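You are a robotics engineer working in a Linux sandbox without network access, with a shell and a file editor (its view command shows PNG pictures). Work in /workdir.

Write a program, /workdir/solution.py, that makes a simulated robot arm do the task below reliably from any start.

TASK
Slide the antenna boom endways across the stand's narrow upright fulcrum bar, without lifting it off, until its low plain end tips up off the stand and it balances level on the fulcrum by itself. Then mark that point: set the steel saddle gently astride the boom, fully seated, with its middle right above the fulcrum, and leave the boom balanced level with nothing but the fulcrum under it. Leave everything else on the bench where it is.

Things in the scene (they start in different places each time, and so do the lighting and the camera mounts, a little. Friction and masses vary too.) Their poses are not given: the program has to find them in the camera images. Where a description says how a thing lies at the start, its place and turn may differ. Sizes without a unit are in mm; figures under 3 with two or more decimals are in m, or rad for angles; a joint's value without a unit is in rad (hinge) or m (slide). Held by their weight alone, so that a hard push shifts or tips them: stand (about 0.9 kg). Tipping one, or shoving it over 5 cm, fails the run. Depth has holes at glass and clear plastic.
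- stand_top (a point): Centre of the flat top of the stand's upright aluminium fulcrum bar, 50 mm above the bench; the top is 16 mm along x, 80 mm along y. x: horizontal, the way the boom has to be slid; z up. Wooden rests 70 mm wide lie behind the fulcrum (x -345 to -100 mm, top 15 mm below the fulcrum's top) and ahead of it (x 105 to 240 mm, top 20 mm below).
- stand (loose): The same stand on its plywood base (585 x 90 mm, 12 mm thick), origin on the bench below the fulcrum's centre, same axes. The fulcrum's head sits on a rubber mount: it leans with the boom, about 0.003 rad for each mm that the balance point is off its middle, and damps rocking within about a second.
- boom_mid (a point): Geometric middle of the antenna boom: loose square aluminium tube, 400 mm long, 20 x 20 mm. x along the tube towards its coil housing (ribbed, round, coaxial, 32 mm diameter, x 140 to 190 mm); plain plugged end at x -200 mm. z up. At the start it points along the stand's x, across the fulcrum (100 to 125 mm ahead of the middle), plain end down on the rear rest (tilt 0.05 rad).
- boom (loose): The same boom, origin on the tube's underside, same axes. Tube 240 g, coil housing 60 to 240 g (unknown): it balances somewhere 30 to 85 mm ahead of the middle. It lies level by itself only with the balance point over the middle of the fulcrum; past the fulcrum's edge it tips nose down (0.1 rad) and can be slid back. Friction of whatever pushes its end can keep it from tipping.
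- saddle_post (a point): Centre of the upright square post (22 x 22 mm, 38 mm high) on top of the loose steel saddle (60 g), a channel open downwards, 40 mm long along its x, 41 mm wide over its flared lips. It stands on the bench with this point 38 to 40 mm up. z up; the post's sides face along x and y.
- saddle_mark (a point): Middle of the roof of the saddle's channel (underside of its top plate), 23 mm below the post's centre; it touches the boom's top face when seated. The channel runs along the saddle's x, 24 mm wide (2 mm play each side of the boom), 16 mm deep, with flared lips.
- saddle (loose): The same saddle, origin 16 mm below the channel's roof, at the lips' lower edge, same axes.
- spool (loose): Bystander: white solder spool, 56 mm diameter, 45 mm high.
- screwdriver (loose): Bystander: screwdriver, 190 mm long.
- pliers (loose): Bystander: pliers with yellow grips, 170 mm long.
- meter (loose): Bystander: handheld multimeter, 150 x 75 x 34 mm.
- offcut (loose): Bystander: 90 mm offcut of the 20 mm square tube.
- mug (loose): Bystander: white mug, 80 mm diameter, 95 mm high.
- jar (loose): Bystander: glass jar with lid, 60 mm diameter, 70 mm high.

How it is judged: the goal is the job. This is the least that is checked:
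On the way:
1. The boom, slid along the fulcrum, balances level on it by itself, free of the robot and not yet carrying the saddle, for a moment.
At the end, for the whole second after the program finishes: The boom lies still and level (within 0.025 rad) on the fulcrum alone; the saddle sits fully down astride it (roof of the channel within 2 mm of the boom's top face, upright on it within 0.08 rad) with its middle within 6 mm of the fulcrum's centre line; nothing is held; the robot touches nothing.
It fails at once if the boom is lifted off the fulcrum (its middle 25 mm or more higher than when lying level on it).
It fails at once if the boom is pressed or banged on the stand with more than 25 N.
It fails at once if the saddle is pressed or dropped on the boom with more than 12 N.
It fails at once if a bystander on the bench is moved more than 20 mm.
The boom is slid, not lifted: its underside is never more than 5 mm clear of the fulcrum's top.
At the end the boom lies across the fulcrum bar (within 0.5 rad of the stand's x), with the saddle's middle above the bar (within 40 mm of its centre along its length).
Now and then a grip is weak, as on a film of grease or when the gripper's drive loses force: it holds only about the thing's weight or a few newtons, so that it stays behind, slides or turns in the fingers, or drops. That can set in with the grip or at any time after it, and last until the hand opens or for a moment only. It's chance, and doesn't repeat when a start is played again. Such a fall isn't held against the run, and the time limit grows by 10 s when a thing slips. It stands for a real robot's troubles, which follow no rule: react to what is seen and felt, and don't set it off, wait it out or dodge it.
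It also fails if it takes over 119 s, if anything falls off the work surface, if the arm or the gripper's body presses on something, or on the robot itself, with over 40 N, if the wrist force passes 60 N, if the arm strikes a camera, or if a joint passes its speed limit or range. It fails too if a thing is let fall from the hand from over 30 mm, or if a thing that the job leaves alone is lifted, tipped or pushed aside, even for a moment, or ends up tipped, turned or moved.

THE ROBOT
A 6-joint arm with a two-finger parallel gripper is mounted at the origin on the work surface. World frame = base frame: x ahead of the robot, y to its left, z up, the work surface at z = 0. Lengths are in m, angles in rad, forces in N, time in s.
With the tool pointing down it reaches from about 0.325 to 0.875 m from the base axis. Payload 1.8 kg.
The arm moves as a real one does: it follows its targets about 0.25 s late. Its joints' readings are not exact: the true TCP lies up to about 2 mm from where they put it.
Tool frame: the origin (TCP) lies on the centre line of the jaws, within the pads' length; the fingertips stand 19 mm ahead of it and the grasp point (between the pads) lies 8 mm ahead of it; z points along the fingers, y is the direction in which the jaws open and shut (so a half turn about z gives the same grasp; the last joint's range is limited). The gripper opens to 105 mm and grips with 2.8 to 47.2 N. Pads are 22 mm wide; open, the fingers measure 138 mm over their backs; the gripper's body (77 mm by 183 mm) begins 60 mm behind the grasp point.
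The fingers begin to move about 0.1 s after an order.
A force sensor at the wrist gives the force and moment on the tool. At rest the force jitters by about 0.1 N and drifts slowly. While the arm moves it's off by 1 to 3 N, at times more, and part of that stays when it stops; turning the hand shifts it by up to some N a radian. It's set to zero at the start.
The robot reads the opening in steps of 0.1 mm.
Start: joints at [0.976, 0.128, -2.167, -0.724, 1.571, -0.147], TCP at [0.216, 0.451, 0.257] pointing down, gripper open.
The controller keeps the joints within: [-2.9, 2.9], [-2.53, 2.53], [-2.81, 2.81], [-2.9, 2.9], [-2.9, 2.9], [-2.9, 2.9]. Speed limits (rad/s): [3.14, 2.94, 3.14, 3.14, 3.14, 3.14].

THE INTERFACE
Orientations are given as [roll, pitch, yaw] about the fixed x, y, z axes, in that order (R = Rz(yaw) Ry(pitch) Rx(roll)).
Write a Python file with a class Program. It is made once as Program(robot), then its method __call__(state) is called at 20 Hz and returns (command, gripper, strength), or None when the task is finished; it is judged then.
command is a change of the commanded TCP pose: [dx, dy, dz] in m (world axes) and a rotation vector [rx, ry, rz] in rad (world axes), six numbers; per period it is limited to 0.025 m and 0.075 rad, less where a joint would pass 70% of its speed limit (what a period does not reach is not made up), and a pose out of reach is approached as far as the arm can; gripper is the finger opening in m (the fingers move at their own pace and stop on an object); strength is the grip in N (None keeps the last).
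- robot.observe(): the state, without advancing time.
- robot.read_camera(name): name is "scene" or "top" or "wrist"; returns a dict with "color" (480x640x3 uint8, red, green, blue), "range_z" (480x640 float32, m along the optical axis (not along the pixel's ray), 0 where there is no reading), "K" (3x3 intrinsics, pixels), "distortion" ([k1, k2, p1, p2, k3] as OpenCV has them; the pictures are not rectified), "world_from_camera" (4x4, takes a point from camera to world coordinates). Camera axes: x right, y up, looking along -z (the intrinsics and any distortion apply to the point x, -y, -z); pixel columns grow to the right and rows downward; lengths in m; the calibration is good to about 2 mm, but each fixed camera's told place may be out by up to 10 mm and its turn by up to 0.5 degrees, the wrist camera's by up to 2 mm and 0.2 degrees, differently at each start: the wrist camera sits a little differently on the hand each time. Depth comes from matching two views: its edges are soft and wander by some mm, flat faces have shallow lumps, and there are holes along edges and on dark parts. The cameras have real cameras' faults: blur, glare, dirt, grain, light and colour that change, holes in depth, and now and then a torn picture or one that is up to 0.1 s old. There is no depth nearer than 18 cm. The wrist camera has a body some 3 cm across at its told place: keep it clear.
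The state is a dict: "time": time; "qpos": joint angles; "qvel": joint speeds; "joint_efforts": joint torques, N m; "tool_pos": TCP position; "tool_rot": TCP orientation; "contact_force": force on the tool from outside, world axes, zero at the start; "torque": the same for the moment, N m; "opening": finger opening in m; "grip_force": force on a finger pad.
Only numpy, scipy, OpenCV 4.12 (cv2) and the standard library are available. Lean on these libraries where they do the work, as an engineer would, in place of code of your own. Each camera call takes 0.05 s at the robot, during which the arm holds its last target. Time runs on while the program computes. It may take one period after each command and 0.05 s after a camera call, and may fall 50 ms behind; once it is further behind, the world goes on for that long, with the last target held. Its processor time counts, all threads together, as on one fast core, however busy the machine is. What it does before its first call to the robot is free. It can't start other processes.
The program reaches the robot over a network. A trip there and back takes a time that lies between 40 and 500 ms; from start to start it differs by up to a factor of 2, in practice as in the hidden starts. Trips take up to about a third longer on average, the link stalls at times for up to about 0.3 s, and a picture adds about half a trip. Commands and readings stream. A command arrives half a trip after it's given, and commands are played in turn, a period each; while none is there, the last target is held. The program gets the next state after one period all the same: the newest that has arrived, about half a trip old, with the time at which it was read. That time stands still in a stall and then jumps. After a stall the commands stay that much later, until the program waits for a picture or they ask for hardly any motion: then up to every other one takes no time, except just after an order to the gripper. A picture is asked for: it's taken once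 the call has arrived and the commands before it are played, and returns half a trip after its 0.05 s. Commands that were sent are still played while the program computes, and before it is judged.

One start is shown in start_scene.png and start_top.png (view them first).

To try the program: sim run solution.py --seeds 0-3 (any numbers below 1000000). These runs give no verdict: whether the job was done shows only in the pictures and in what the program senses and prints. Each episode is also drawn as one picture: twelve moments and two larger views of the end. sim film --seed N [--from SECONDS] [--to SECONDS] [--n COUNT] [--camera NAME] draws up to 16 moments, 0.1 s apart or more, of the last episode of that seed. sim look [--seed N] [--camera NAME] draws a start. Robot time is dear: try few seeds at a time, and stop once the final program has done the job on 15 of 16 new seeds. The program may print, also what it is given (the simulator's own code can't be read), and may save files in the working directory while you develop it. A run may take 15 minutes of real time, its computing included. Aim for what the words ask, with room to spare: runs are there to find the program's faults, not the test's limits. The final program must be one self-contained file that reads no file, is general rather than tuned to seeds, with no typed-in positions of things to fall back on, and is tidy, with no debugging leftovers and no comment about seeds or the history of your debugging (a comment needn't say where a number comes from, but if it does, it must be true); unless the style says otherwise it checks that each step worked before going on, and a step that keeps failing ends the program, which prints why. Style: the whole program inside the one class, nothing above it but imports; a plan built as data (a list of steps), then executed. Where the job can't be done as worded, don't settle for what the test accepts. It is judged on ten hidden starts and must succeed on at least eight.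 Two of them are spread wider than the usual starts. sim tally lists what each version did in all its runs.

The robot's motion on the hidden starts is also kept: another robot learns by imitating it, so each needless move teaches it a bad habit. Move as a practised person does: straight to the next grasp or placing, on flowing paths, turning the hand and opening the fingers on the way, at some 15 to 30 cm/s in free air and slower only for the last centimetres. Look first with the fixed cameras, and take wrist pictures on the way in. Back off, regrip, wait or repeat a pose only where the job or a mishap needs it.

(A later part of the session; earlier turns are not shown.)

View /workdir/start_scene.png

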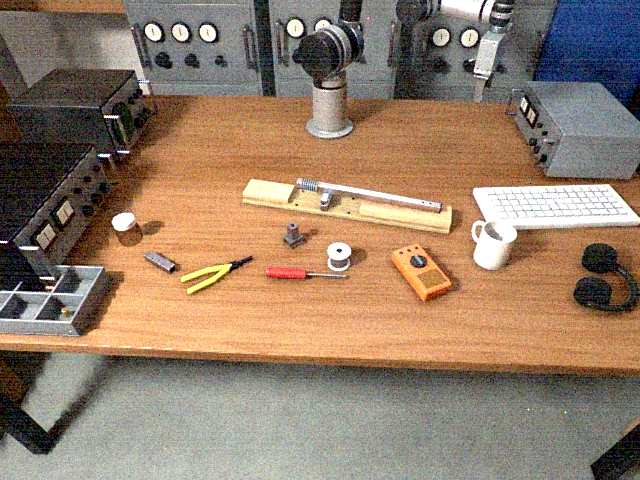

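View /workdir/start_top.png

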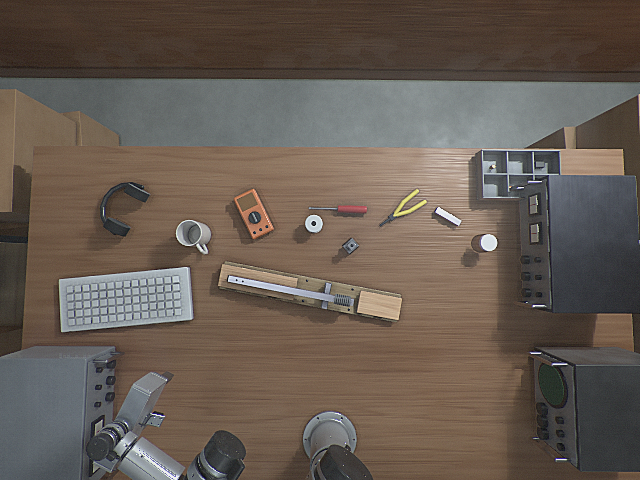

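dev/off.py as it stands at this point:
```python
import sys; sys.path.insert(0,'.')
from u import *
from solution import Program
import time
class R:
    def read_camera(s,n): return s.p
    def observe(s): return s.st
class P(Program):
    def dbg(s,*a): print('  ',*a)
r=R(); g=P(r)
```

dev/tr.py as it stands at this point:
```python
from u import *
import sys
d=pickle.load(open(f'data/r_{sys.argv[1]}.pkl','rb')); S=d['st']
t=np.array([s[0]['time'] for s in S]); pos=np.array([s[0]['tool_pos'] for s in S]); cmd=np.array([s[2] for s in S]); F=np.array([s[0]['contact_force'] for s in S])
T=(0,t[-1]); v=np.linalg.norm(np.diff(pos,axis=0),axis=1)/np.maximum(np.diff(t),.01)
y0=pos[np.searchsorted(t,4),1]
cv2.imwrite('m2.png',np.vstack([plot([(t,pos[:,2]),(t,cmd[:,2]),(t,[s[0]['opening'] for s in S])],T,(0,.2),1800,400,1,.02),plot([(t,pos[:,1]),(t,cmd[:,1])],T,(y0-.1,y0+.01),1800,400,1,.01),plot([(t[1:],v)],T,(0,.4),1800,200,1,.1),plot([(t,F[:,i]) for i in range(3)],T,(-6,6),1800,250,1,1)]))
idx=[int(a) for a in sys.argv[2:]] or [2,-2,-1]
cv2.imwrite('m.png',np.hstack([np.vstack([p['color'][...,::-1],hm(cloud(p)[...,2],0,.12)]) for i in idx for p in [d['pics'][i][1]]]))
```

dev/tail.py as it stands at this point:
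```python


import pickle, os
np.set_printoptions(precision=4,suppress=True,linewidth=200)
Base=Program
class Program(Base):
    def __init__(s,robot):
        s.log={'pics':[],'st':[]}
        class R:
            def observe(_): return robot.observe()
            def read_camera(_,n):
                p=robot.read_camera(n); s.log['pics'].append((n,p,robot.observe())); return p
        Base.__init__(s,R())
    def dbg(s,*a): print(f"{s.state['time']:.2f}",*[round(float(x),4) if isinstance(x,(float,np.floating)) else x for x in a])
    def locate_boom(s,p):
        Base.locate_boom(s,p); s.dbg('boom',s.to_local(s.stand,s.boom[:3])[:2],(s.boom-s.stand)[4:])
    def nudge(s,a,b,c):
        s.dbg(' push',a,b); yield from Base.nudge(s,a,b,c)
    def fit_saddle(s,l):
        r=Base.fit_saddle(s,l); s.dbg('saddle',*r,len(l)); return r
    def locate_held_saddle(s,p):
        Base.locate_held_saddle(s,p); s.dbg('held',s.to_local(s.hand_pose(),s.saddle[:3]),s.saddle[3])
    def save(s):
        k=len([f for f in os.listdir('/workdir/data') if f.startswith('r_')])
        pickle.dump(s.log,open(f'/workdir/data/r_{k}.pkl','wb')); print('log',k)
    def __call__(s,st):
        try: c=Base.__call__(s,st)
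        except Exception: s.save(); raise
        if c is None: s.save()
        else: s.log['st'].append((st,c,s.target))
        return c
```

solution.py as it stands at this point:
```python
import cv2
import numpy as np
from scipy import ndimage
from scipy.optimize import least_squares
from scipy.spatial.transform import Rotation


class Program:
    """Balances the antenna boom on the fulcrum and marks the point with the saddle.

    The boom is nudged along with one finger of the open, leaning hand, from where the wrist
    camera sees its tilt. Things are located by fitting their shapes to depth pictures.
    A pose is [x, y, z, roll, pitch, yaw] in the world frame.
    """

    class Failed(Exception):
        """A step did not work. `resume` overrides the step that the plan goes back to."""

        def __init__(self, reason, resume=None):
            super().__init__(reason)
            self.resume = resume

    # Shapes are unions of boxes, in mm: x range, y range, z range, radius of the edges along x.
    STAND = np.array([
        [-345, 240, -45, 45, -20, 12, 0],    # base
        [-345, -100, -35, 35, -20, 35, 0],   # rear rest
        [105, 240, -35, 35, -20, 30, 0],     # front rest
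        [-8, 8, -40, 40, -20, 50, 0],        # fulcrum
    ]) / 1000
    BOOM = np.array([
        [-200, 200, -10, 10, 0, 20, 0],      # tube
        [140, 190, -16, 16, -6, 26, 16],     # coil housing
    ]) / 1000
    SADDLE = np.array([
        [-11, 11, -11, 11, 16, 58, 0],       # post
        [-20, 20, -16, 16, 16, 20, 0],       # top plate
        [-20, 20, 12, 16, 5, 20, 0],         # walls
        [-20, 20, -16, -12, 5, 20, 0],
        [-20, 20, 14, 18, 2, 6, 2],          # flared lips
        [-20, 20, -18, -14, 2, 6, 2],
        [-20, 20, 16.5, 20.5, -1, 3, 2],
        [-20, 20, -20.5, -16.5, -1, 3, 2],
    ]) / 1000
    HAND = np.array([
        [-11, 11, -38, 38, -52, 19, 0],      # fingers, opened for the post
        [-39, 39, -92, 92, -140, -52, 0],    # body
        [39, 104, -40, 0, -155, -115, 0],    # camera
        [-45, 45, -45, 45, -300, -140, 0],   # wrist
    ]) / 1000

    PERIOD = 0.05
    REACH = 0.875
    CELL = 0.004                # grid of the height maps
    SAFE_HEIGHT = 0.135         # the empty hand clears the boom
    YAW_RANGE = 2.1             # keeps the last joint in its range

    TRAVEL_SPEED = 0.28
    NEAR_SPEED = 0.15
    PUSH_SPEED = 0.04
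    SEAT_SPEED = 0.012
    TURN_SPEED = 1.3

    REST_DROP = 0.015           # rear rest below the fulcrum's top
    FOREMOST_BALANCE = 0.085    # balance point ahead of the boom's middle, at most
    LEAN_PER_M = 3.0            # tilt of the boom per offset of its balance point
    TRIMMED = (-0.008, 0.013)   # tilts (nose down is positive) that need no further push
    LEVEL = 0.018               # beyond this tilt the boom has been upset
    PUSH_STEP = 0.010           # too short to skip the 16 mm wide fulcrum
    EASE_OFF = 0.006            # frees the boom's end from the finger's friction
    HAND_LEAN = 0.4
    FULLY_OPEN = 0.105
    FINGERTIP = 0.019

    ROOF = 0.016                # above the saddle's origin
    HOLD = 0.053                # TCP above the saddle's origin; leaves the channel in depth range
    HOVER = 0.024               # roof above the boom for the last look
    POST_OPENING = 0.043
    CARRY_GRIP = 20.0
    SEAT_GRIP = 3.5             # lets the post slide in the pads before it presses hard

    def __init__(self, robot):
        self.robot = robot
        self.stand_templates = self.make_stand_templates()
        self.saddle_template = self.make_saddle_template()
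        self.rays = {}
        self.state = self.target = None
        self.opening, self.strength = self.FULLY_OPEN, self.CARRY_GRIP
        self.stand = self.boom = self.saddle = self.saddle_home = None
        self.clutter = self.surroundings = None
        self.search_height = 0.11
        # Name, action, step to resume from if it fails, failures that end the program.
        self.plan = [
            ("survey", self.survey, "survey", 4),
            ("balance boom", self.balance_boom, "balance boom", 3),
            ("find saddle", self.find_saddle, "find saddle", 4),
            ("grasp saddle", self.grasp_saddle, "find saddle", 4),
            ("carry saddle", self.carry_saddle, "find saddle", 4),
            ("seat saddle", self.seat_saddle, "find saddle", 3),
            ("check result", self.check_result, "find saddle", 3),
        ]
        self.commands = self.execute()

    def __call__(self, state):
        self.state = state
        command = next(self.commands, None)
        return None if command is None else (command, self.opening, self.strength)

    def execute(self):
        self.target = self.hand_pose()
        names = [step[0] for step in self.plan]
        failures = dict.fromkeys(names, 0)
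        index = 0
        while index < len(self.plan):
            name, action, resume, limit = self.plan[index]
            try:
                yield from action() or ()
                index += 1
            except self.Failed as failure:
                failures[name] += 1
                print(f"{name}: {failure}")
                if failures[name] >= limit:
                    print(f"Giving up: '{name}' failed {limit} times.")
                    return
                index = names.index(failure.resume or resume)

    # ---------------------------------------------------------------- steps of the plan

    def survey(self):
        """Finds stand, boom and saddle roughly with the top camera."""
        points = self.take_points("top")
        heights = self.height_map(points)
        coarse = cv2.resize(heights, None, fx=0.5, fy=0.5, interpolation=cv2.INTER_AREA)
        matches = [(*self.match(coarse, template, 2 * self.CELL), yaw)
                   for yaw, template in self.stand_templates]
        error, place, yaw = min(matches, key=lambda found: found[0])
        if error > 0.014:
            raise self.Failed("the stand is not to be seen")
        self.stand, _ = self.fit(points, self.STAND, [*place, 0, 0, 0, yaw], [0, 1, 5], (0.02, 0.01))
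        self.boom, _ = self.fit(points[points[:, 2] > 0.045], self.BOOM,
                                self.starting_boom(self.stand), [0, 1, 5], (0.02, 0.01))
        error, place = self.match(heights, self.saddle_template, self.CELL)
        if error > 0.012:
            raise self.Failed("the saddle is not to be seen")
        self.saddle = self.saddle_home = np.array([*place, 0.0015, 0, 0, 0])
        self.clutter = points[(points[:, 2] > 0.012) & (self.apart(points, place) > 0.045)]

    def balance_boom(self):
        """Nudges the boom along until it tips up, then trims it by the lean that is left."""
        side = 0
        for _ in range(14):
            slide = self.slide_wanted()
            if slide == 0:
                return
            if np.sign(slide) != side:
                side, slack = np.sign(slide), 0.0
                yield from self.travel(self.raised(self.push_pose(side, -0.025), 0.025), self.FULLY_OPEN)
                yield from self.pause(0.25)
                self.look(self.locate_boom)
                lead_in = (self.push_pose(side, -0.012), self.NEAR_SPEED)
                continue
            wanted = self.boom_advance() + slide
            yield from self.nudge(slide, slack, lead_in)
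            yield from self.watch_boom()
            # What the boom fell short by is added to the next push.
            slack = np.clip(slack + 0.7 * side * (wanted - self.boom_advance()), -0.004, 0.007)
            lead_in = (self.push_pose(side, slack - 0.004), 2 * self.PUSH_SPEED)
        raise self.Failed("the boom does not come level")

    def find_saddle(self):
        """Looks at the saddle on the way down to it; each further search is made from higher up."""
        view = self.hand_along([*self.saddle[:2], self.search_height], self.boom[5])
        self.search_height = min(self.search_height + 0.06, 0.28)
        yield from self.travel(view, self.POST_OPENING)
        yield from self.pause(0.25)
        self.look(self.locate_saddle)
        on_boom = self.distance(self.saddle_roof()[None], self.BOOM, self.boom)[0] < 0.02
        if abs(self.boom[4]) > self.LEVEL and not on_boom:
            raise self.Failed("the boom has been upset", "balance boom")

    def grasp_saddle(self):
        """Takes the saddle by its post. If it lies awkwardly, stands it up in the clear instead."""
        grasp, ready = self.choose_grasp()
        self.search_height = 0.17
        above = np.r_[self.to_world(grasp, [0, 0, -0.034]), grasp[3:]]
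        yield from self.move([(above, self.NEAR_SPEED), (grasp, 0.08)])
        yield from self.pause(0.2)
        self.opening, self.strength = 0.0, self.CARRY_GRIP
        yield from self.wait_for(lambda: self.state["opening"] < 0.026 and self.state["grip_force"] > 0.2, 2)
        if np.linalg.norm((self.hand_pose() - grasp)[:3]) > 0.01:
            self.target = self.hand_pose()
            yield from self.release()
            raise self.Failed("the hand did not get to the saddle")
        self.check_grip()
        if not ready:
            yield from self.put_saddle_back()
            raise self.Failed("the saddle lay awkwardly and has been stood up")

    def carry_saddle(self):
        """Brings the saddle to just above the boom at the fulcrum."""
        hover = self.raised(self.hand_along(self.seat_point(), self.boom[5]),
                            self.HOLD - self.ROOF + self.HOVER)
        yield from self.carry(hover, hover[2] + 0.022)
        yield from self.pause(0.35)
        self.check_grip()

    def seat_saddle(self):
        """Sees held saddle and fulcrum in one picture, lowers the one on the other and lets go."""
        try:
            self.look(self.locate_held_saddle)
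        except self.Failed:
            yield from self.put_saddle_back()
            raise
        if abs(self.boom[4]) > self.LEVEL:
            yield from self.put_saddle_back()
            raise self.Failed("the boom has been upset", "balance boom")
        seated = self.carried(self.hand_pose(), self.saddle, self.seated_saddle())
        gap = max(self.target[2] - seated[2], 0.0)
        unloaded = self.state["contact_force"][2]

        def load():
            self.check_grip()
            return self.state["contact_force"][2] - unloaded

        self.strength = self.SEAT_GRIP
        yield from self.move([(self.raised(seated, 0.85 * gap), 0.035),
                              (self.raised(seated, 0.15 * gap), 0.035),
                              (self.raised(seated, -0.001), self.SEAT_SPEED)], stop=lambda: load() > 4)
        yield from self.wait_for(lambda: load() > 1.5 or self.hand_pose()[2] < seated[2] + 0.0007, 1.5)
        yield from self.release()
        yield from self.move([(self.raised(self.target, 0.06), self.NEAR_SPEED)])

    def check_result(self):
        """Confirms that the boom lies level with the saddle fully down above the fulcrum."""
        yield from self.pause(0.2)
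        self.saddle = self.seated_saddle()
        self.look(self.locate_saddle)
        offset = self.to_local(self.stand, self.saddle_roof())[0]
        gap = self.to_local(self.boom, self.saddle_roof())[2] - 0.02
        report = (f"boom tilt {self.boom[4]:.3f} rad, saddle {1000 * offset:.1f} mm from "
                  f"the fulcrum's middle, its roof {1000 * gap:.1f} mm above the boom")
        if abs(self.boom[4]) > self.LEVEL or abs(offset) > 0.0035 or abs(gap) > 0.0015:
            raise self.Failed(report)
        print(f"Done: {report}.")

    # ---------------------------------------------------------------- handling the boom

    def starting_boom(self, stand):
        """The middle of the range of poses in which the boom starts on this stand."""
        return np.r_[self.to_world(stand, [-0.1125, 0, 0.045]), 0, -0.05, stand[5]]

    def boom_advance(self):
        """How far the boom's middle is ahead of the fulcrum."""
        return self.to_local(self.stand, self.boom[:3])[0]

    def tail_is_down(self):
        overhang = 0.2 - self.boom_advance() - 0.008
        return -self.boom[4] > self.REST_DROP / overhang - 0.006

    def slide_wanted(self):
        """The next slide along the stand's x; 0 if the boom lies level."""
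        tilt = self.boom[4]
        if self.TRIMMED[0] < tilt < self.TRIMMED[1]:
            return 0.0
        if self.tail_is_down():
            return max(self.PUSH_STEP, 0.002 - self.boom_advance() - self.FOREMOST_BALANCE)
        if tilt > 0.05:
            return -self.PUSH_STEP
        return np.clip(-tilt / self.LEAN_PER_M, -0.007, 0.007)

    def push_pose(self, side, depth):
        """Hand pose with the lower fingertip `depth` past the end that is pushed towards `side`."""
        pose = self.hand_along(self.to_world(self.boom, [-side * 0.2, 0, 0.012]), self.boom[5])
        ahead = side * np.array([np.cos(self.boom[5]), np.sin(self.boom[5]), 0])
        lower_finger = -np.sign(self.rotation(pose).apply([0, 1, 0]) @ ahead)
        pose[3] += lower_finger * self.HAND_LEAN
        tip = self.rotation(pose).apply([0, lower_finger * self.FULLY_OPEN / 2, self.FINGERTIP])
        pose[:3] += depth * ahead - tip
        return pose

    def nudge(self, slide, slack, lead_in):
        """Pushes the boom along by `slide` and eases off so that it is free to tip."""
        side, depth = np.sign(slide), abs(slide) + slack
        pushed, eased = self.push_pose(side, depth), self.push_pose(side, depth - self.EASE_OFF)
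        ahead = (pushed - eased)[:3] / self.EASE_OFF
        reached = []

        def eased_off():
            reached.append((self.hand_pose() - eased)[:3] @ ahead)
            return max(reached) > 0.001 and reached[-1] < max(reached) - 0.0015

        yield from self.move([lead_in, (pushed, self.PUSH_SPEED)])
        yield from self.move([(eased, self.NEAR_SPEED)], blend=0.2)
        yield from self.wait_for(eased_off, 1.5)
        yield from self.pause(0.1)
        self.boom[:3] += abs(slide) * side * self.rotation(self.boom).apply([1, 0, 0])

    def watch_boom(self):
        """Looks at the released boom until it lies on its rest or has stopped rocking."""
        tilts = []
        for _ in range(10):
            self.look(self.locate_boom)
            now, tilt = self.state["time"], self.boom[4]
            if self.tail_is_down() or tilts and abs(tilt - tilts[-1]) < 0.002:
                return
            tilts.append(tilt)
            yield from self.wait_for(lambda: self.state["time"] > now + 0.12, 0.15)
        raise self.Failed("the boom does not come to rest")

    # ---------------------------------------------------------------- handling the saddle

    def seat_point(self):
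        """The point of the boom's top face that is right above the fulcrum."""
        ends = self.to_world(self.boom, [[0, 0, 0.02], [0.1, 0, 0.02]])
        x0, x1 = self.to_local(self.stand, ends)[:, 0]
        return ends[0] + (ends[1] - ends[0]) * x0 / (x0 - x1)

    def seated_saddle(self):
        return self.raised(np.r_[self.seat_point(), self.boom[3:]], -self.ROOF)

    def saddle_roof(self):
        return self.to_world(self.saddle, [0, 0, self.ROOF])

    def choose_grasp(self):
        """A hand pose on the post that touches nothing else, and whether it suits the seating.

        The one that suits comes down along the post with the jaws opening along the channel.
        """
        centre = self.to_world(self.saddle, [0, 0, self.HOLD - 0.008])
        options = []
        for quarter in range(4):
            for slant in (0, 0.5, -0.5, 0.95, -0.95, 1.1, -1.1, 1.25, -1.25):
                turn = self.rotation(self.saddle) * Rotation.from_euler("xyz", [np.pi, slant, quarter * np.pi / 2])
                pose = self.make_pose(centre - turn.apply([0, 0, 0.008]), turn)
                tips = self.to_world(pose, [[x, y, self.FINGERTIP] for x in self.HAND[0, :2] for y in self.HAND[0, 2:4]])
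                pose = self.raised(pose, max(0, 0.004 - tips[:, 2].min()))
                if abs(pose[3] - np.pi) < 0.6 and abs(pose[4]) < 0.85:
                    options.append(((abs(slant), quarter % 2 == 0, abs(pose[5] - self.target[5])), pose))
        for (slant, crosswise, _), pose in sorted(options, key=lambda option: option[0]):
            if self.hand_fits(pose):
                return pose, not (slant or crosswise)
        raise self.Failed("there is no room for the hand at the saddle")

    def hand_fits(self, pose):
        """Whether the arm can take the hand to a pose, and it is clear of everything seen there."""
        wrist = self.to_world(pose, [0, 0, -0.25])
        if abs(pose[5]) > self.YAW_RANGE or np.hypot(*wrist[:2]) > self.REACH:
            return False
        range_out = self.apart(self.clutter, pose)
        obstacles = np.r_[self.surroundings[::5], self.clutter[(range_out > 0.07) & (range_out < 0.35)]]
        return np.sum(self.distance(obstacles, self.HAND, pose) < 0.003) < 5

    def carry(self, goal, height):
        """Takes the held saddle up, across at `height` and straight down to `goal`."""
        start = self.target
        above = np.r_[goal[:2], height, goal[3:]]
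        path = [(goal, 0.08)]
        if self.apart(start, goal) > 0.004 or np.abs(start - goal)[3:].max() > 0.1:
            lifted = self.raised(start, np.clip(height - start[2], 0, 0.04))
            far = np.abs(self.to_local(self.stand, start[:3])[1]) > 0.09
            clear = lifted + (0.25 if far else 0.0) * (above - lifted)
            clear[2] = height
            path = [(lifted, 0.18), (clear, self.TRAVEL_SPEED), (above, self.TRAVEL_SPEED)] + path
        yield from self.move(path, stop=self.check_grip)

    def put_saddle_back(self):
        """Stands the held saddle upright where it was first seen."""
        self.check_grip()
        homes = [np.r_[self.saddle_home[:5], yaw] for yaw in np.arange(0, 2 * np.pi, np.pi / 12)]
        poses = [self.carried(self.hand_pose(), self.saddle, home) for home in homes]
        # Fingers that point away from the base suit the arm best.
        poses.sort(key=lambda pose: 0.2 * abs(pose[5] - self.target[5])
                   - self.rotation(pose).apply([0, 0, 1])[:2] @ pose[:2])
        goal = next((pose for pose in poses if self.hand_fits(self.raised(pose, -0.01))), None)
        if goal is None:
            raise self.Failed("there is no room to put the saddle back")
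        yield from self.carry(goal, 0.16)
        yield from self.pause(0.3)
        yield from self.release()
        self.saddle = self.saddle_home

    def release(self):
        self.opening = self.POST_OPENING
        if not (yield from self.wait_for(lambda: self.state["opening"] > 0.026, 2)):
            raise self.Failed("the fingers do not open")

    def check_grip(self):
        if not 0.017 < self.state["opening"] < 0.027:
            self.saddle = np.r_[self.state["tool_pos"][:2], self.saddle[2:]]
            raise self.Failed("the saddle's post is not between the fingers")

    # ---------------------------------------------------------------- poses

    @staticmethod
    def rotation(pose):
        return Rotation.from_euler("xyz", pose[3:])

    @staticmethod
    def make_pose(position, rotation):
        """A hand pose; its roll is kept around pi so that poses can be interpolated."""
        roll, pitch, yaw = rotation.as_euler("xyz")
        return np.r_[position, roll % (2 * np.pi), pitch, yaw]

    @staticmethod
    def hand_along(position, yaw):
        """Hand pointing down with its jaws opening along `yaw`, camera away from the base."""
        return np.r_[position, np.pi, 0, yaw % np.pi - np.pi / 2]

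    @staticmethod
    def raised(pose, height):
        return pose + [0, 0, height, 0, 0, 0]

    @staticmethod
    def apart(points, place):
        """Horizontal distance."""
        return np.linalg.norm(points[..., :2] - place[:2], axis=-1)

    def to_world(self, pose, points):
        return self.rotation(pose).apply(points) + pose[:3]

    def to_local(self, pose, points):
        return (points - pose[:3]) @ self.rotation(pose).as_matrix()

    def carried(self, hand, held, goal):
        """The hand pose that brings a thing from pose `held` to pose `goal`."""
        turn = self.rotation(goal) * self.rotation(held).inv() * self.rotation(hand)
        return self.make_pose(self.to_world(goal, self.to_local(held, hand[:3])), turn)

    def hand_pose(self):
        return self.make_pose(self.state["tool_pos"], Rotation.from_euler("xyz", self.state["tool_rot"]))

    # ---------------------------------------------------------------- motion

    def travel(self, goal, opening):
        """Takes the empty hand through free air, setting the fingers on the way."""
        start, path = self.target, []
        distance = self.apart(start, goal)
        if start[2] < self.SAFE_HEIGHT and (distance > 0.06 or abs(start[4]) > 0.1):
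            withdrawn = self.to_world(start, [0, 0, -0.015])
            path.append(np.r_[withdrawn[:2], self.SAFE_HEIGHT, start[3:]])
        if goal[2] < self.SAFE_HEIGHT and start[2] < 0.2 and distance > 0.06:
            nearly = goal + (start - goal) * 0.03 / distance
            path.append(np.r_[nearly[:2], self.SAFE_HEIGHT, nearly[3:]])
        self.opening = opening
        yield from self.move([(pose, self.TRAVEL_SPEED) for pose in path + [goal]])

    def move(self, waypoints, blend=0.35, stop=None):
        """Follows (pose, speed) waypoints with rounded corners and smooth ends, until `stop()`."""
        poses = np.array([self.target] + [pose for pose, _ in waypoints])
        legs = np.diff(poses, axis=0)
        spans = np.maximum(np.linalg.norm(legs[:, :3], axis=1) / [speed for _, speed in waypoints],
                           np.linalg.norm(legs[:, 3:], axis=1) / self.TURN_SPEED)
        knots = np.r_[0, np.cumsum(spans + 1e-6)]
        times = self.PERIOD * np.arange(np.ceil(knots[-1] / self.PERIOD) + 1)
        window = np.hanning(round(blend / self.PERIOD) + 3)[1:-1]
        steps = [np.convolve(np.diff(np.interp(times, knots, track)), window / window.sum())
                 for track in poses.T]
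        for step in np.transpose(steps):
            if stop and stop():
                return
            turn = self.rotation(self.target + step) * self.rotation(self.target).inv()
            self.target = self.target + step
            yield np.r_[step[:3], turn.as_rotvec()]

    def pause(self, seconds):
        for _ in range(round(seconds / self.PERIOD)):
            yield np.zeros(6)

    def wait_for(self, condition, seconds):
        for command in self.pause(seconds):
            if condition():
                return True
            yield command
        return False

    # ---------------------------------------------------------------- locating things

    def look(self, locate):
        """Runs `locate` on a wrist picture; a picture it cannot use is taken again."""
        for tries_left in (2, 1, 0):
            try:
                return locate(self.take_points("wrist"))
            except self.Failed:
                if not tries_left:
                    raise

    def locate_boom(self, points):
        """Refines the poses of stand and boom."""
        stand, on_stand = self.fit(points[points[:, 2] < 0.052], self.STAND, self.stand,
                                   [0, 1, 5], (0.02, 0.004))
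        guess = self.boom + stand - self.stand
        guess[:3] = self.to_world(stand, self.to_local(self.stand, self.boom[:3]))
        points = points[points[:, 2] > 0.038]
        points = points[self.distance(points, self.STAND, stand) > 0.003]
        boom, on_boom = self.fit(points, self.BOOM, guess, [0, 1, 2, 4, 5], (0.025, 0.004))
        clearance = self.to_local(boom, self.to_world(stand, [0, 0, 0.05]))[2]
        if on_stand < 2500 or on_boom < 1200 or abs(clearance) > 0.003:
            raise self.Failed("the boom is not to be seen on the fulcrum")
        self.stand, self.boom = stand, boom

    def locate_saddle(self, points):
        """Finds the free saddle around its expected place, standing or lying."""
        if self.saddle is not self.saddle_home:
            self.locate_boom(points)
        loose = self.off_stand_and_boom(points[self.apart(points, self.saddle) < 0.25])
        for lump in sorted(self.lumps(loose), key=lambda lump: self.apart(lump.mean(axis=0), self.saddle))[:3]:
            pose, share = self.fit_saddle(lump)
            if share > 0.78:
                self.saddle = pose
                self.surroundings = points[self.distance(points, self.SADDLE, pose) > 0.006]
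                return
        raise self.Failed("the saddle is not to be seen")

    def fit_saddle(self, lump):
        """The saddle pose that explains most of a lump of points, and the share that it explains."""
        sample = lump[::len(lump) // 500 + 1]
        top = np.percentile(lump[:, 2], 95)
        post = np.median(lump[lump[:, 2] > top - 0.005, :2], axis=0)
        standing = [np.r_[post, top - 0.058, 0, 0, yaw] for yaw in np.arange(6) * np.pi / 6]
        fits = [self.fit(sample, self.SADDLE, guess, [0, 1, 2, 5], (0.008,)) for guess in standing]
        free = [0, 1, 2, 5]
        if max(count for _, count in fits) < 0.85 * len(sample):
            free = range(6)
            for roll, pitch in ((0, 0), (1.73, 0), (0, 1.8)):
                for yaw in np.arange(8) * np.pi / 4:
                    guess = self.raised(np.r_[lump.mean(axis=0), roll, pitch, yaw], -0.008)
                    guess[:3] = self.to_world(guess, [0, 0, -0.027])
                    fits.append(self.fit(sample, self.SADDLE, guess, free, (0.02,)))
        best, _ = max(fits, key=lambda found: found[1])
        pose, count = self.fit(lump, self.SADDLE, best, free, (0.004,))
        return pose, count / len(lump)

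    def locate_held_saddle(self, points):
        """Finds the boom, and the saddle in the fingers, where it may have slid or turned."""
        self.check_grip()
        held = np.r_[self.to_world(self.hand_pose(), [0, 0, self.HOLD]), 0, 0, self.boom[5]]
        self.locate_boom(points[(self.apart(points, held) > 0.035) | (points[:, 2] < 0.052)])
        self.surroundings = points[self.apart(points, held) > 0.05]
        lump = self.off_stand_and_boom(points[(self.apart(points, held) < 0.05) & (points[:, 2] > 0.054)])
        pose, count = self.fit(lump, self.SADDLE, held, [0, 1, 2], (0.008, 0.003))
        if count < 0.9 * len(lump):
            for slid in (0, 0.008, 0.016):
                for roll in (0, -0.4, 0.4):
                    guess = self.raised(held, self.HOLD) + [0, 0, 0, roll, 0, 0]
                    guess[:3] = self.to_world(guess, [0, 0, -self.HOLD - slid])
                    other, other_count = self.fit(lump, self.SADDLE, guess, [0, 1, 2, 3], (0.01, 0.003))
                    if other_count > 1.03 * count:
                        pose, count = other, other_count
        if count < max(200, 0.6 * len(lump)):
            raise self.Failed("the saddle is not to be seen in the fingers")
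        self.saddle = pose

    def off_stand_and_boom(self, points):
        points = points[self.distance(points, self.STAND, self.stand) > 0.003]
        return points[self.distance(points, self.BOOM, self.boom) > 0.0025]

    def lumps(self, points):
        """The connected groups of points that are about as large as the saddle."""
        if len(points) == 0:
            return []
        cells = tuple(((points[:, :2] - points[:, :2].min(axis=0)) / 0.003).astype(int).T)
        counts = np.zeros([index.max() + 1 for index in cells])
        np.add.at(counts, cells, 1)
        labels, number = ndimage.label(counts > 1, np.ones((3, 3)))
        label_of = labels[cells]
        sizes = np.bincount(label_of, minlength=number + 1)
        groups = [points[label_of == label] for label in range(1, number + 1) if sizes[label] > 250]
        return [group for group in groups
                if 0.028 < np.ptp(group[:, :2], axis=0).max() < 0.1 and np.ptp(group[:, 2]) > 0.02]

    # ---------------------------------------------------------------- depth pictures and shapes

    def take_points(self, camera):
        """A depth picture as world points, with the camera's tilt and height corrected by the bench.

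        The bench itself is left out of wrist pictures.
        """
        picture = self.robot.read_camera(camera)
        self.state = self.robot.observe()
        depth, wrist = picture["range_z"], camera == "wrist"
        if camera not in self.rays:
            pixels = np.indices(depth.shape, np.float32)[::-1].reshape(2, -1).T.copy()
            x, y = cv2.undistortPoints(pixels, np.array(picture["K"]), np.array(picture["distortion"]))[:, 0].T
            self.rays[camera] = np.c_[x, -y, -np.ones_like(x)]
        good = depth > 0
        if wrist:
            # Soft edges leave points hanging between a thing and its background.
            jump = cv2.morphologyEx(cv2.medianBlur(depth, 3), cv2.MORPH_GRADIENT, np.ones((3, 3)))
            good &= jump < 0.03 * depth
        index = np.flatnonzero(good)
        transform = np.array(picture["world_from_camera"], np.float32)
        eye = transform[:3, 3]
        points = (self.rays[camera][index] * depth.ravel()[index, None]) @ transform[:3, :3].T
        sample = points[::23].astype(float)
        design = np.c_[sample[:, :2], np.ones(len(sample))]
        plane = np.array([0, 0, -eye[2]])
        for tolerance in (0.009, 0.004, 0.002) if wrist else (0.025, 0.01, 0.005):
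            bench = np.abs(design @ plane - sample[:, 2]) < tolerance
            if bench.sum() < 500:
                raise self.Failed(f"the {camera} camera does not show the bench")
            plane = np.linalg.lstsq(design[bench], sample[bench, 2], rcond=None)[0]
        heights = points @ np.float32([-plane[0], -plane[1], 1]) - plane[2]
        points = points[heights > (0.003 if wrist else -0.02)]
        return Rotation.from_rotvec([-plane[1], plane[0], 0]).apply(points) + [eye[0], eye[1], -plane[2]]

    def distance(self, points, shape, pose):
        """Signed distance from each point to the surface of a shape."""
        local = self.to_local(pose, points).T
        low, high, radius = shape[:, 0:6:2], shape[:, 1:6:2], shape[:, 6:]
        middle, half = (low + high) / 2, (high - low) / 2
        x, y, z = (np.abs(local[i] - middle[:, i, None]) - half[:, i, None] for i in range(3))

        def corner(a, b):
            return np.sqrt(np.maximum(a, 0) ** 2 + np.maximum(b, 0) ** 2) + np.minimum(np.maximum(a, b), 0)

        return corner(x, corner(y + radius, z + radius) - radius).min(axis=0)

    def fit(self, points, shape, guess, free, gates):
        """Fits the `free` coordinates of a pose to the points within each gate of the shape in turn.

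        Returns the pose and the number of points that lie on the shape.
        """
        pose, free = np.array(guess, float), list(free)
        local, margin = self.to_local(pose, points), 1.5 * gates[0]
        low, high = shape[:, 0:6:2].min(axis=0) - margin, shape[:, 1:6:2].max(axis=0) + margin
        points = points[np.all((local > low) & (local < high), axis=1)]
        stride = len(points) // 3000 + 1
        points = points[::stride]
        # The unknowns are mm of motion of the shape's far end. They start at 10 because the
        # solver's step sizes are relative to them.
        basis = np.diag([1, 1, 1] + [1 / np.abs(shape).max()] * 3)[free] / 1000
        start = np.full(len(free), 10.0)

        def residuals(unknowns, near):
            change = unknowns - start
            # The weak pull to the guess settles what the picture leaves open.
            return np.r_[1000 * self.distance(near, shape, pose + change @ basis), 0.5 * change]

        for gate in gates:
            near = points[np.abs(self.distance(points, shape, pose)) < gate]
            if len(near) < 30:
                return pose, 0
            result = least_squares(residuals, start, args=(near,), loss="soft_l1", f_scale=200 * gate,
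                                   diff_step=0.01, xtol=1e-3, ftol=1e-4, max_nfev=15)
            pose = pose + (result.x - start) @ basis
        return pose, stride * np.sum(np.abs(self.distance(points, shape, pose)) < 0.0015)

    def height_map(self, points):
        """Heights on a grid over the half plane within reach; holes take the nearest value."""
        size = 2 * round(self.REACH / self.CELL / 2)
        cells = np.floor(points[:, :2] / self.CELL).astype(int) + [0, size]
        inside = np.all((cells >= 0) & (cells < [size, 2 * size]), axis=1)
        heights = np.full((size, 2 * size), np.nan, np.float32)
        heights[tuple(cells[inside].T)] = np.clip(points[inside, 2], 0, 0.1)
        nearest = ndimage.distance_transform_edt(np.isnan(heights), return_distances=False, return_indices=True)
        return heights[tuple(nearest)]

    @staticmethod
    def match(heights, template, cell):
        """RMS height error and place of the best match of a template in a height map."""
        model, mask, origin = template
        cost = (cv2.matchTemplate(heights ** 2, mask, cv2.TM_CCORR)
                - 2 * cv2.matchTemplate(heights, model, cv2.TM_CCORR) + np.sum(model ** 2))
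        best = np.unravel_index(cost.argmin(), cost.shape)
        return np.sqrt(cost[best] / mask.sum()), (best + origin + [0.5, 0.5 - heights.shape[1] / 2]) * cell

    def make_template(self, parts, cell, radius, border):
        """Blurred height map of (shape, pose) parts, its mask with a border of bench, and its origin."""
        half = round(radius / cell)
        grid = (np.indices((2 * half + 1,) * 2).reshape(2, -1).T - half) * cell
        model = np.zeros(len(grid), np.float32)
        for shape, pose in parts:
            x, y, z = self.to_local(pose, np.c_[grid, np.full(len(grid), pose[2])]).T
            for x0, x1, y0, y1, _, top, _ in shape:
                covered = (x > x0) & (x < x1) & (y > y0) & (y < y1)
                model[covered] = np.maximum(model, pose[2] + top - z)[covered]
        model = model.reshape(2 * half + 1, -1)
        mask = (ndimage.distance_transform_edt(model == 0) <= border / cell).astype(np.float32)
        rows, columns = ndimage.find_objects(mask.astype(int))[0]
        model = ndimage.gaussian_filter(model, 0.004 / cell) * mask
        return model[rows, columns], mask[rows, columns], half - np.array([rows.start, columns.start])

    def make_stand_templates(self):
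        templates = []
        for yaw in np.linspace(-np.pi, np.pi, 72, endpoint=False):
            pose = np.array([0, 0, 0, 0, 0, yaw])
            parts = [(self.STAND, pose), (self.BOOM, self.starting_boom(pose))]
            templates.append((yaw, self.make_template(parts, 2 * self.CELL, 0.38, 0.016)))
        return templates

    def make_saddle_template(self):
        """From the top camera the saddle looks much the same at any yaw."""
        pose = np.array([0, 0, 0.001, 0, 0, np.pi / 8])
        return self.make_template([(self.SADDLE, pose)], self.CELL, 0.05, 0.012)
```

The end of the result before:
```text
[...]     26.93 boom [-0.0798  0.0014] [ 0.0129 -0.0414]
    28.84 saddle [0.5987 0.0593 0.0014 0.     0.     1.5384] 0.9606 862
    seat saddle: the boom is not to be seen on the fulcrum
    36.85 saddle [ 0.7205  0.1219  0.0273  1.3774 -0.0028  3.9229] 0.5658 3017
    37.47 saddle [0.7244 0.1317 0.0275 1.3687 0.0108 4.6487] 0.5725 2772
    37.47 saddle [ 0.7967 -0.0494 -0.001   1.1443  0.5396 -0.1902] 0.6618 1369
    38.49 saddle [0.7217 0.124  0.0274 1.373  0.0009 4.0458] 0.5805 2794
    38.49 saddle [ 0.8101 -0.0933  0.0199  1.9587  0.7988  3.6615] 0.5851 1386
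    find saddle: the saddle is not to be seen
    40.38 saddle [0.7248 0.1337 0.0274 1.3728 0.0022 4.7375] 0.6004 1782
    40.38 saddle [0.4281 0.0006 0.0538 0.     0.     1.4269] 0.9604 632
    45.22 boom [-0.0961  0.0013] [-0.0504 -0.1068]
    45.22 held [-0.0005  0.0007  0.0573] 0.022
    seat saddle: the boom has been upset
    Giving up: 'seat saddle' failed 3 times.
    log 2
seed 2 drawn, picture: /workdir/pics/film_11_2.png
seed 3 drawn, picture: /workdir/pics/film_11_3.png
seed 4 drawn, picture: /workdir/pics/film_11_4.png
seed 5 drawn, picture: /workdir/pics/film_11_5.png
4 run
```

```bash
cd /workdir; ls -la data | grep r_; cat > dev/a6.py <<'E'
from off import *
for k in (2,3,4,5):
    try: d=pickle.load(open(f'data/r_{k}.pkl','rb'))
    except Exception as e: print(k,'bad'); continue
    print(k,[(i,round(st['time'],1)) for i,(n,p,st) in enumerate(d['pics'])])
E
python3 dev/a6.py; python3 dev/tr.py 2 10 12 15
```

View /workdir/m.png

```text
-rw-r--r-- 1 agent agent 17402761 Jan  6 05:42 r_0.pkl
-rw-r--r-- 1 agent agent 26092110 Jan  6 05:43 r_1.pkl
-rw-r--r-- 1 agent agent 54289993 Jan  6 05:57 r_2.pkl
-rw-r--r-- 1 agent agent 58826280 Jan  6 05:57 r_3.pkl
-rw-r--r-- 1 agent agent 67108864 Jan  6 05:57 r_4.pkl
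-rw-r--r-- 1 agent agent 67108864 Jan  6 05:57 r_5.pkl
2 [(0, 0.2), (1, 2.4), (2, 5.4), (3, 5.8), (4, 6.3), (5, 6.7), (6, 8.7), (7, 9.2), (8, 11.2), (9, 16.0), (10, 21.3), (11, 23.6), (12, 24.1), (13, 26.0), (14, 26.5), (15, 26.9), (16, 28.8), (17, 33.1), (18, 33.5), (19, 33.8), (20, 36.9), (21, 37.5), (22, 38.5), (23, 40.4), (24, 45.2)]
3 [(0, 0.2), (1, 2.5), (2, 5.5), (3, 7.6), (4, 9.6), (5, 11.7), (6, 13.7), (7, 15.8), (8, 16.2), (9, 16.7), (10, 19.4), (11, 24.5), (12, 30.3), (13, 32.7), (14, 33.2), (15, 35.3), (16, 35.6), (17, 36.1), (18, 38.2), (19, 43.0), (20, 49.4), (21, 51.7), (22, 53.7), (23, 54.2), (24, 54.7), (25, 57.3), (26, 62.1)]
4 bad
5 bad
```

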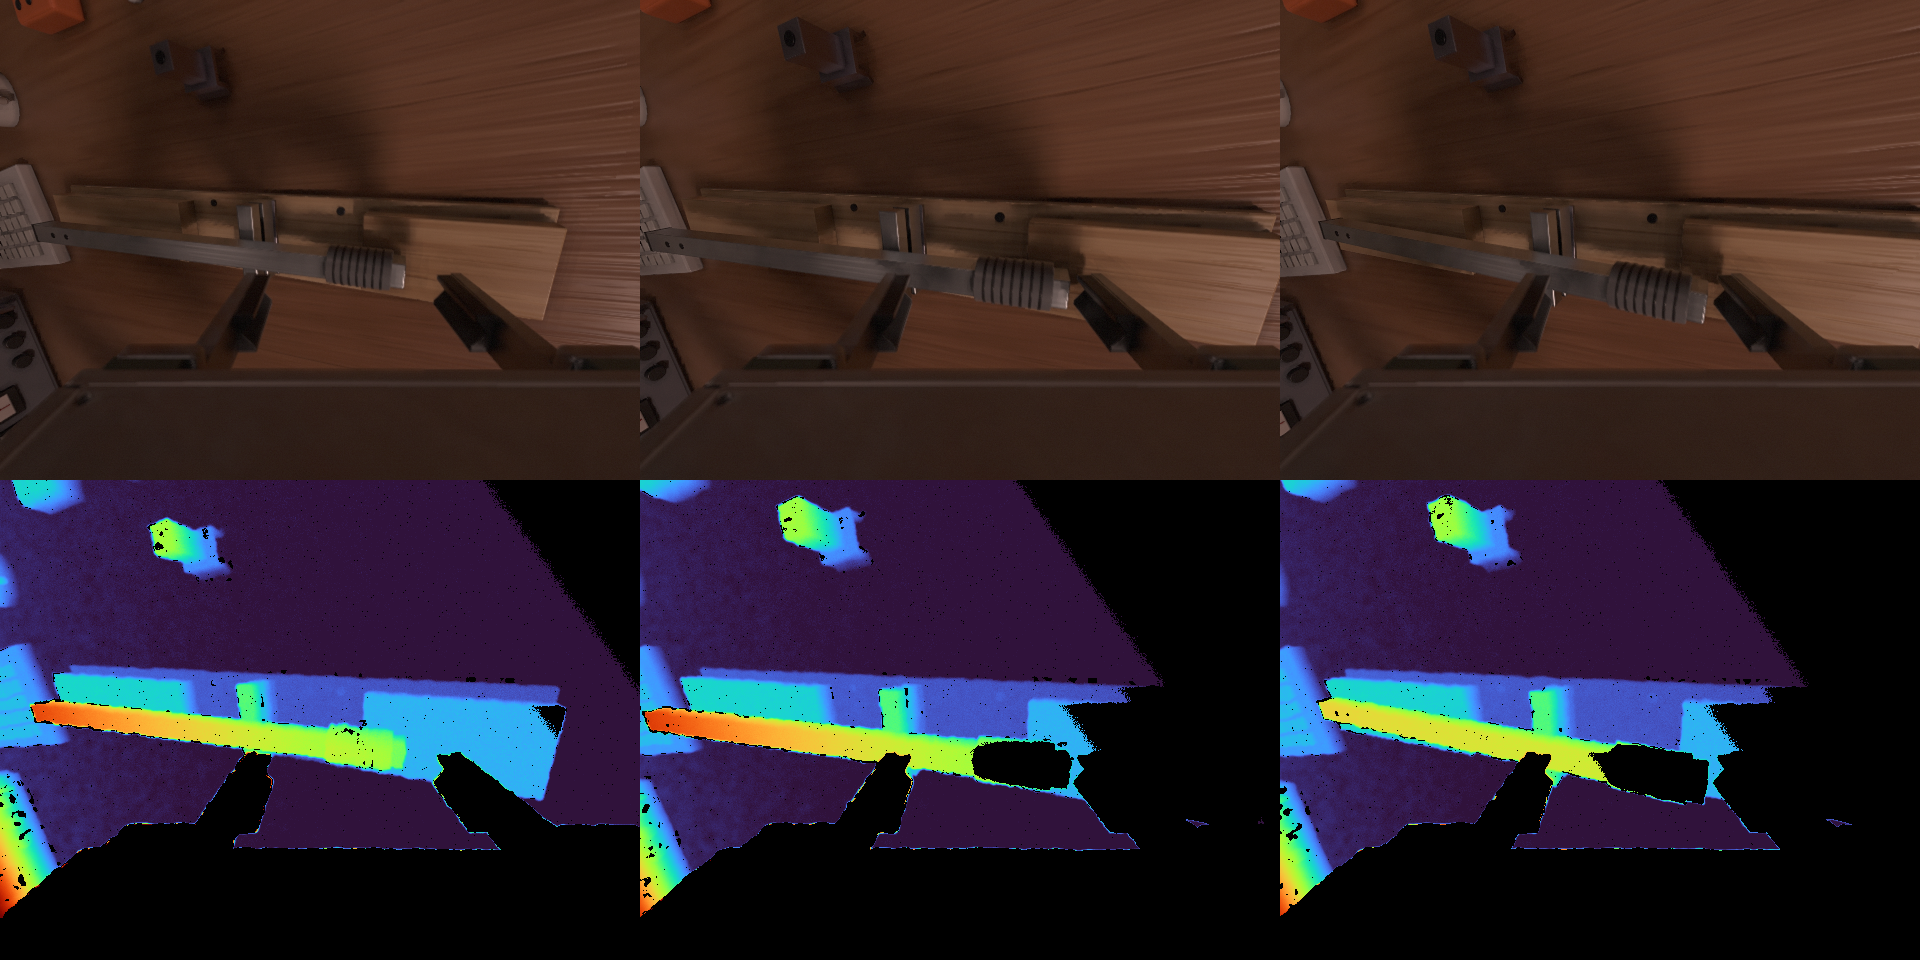

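```bash
cd /workdir; python3 - <<'E'
s=open('solution.py').read()
def rep(a,b):
    global s
    assert s.count(a)==1,(s.count(a),a)
    s=s.replace(a,b)
rep("PUSH_STEP = 0.010 ","PUSH_STEP = 0.009 ")
rep("0.002 - self.boom_advance()","0.003 - self.boom_advance()")
rep("self.stand = self.boom = self.saddle = self.saddle_home = None","self.stand = self.boom = self.push_line = self.saddle = self.saddle_home = None")
rep("""                yield from self.travel(self.raised(self.push_pose(side, -0.025), 0.025), self.FULLY_OPEN)
                yield from self.pause(0.25)
                self.look(self.locate_boom)
""","""                yield from self.approach_end(side)
""")
rep('''        pose = self.hand_along(self.to_world(self.boom, [-side * 0.2, 0, 0.012]), self.boom[5])
        ahead = side * np.array([np.cos(self.boom[5]), np.sin(self.boom[5]), 0])
''','''        end = self.to_local(self.push_line, self.to_world(self.boom, [-side * 0.2, 0, 0.012]))
        pose = self.hand_along(self.to_world(self.push_line, end * [1, 0, 1]), self.push_line[5])
        ahead = self.rotation(self.push_line).apply([side, 0, 0])
''')
rep('''    def nudge(self''','''    def approach_end(self, side):
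        """Brings the finger near an end of the boom and sees along which line to push it."""
        flat = [1, 1, 0, 0, 0, 1]
        self.push_line = self.boom * flat
        yield from self.travel(self.raised(self.push_pose(side, -0.025), 0.025), self.FULLY_OPEN)
        yield from self.pause(0.25)
        self.look(self.locate_boom)
        self.push_line = self.boom * flat

    def nudge(self''')
rep('''        self.opening = opening
        yield from self.move([(pose, self.TRAVEL_SPEED) for pose in path + [goal]])
''','''        yield from self.move([(pose, self.TRAVEL_SPEED) for pose in path + [goal]], opening=opening)
''')
rep('''blend=0.35, stop=None):
        """Follows (pose, speed) waypoints with rounded corners and smooth ends, until `stop()`."""
''','''blend=0.35, stop=None, opening=None):
        """Follows (pose, speed) waypoints with rounded corners and smooth ends, until `stop()`.

        The fingers go to `opening` from half way, when they are clear of where they started.
        """
''')
rep('''        for step in np.transpose(steps):
            if stop and stop():
                return
''','''        for index, step in enumerate(np.transpose(steps)):
            if stop and stop():
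                return
            if opening is not None and index >= len(steps[0]) // 2:
                self.opening = opening
''')
rep('''        guess = self.boom + stand - self.stand
        guess[:3] = self.to_world(stand, self.to_local(self.stand, self.boom[:3]))
        points = points[points[:, 2] > 0.038]
        points = points[self.distance(points, self.STAND, stand) > 0.003]
        boom, on_boom = self.fit(points, self.BOOM, guess, [0, 1, 2, 4, 5], (0.025, 0.004))
''','''        x, y, _ = self.to_world(stand, self.to_local(self.stand, self.boom[:3]))
        yaw = self.boom[5] + stand[5] - self.stand[5]
        guesses = [np.array([x, y, 0.05 - tilt * self.boom_advance(), 0, tilt, yaw])
                   for tilt in np.arange(-0.08, 0.14, 0.01)]
        points = points[(points[:, 2] > 0.038) & (self.apart(points, self.saddle) > 0.035)]
        points = points[self.distance(points, self.STAND, stand) > 0.003]
        guess = max(guesses, key=lambda pose: self.count_on(points[::12], self.BOOM, pose))
        boom, on_boom = self.fit(points, self.BOOM, guess, [0, 1, 2, 4, 5], (0.015, 0.004))
''')
rep('''        return pose, stride * np.sum(np.abs(self.distance(points, shape, pose)) < 0.0015)
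''','''        return pose, stride * self.count_on(points, shape, pose)
''')
rep('''    def fit(self, points''','''    def count_on(self, points, shape, pose):
        return np.sum(np.abs(self.distance(points, shape, pose)) < 0.0015)

    def fit(self, points''')
rep('''        held = np.r_[self.to_world(self.hand_pose(), [0, 0, self.HOLD]), 0, 0, self.boom[5]]
        self.locate_boom(points[(self.apart(points, held) > 0.035) | (points[:, 2] < 0.052)])
''','''        held = self.saddle
        self.locate_boom(points)
''')
rep('''        try:
            self.look(self.locate_held_saddle)''','''        self.saddle = np.r_[self.to_world(self.target, [0, 0, self.HOLD]), 0, 0, self.boom[5]]
        try:
            self.look(self.locate_held_saddle)''')
open('solution.py','w').write(s)
t=open('dev/tail.py').read()
t=t.replace("        pickle.dump(","        s.log['pics']=s.log['pics'][:2]+s.log['pics'][2:][-25:]\n        pickle.dump(")
open('dev/tail.py','w').write(t)
E
cat > dev/a7.py <<'E'
from off import *
for k in (2,3):
    d=pickle.load(open(f'data/r_{k}.pkl','rb'))
    for n,p,st in d['pics']:
        r.p,r.st=p,st; t0=time.process_time()
        if n=='top': g.survey(); continue
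        try: g.locate_boom(g.take_points('wrist')); print(st['time'],g.to_local(g.stand,g.boom[:3]),(g.boom-g.stand)[4:],round(time.process_time()-t0,3))
        except g.Failed as e: print(st['time'],e)
E
OMP_NUM_THREADS=1 python3 dev/a7.py
```

```text
2.375 [-0.1192 -0.0005  0.0442] [-0.0474 -0.0083] 0.068
5.3917 [-0.0846 -0.001   0.0471] [-0.0329 -0.0115] 0.041
5.8333 [-0.084  -0.0007  0.0465] [-0.0397 -0.0117] 0.032
6.2833 [-0.0844 -0.0011  0.0468] [-0.0368 -0.0131] 0.032
6.7333 [-0.0846 -0.0008  0.0468] [-0.0354 -0.0117] 0.029
8.7333 [-0.0784 -0.0004  0.0498] [-0.0006 -0.0199] 0.03
9.1833 [-0.078  -0.0005  0.0498] [-0.0008 -0.0203] 0.026
11.1833 the boom is not to be seen on the fulcrum
16.0417 [-0.0573 -0.0008  0.0567] [ 0.1117 -0.02  ] 0.04
21.3417 [-0.0577 -0.0005  0.0568] [ 0.1115 -0.0211] 0.031
23.6417 [-0.0629 -0.0003  0.0579] [ 0.1185 -0.0221] 0.033
24.0917 [-0.0648 -0.0002  0.0581] [ 0.1187 -0.0226] 0.035
26.0417 [-0.0774  0.0014  0.0487] [-0.0137 -0.0417] 0.038
26.4917 [-0.0773  0.0014  0.0508] [ 0.0122 -0.0418] 0.03
26.9333 [-0.0783  0.0014  0.0507] [ 0.0129 -0.0414] 0.034
28.8417 the boom is not to be seen on the fulcrum
33.15 [-0.0944  0.0014  0.0451] [-0.0512 -0.0459] 0.042
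33.45 [-0.0943  0.0014  0.0451] [-0.0515 -0.0465] 0.033
33.75 [-0.0948  0.0014  0.0451] [-0.0516 -0.0458] 0.035
36.85 the boom is not to be seen on the fulcrum
37.4667 the boom is not to be seen on the fulcrum
38.4917 the boom is not to be seen on the fulcrum
40.375 [-0.0938  0.0019  0.0452] [-0.053  -0.0446] 0.033
45.2167 [-0.0952  0.0012  0.045 ] [-0.0504 -0.107 ] 0.04
2.4667 [-0.1187 -0.0003  0.0445] [-0.0479 -0.0067] 0.037
5.5 [-0.0833 -0.0009  0.0457] [-0.0534 -0.0056] 0.042
7.5583 [-0.0744 -0.0008  0.0461] [-0.0555 -0.0046] 0.034
9.6083 [-0.0642 -0.0012  0.0465] [-0.0572 -0.0031] 0.031
11.6583 [-0.0546 -0.0014  0.047 ] [-0.0598 -0.0007] 0.031
13.7 [-0.0454 -0.0015  0.0474] [-0.0621  0.0028] 0.029
15.75 [-0.0347 -0.0019  0.0513] [0.0352 0.0124] 0.032
16.25 [-0.0345 -0.0017  0.05  ] [0.0017 0.0117] 0.025
16.7333 [-0.0346 -0.0016  0.05  ] [0.0023 0.0119] 0.025
19.3917 the boom is not to be seen on the fulcrum
24.5 [-0.0154 -0.0016  0.0517] [0.0833 0.0067] 0.04
30.2917 [-0.0152 -0.0016  0.0517] [0.0837 0.0069] 0.036
32.675 [-0.0222 -0.0015  0.0523] [0.0873 0.0079] 0.033
33.1667 [-0.0246 -0.0015  0.0525] [0.0873 0.0077] 0.029
35.2667 [-0.0285 -0.0016  0.0499] [-0.0007  0.0106] 0.03
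35.6083 [-0.0327 -0.0018  0.0502] [0.0075 0.0119] 0.032
36.1 [-0.036  -0.0018  0.0502] [0.008  0.0104] 0.028
38.2417 the boom is not to be seen on the fulcrum
43.0083 [-0.0521 -0.0017  0.0471] [-0.0606  0.0023] 0.044
49.35 [-0.0519 -0.0017  0.0471] [-0.0607  0.0034] 0.035
51.6917 [-0.0426 -0.0017  0.0476] [-0.0626  0.0051] 0.033
53.7333 [-0.0337 -0.0017  0.0523] [0.0611 0.0144] 0.033
54.2333 [-0.0334 -0.0017  0.0502] [0.006  0.0132] 0.025
54.725 [-0.033  -0.0017  0.0501] [0.0056 0.0134] 0.026
57.3167 the boom is not to be seen on the fulcrum
62.075 [-0.0134 -0.0017  0.0515] [0.0825 0.0099] 0.039
```

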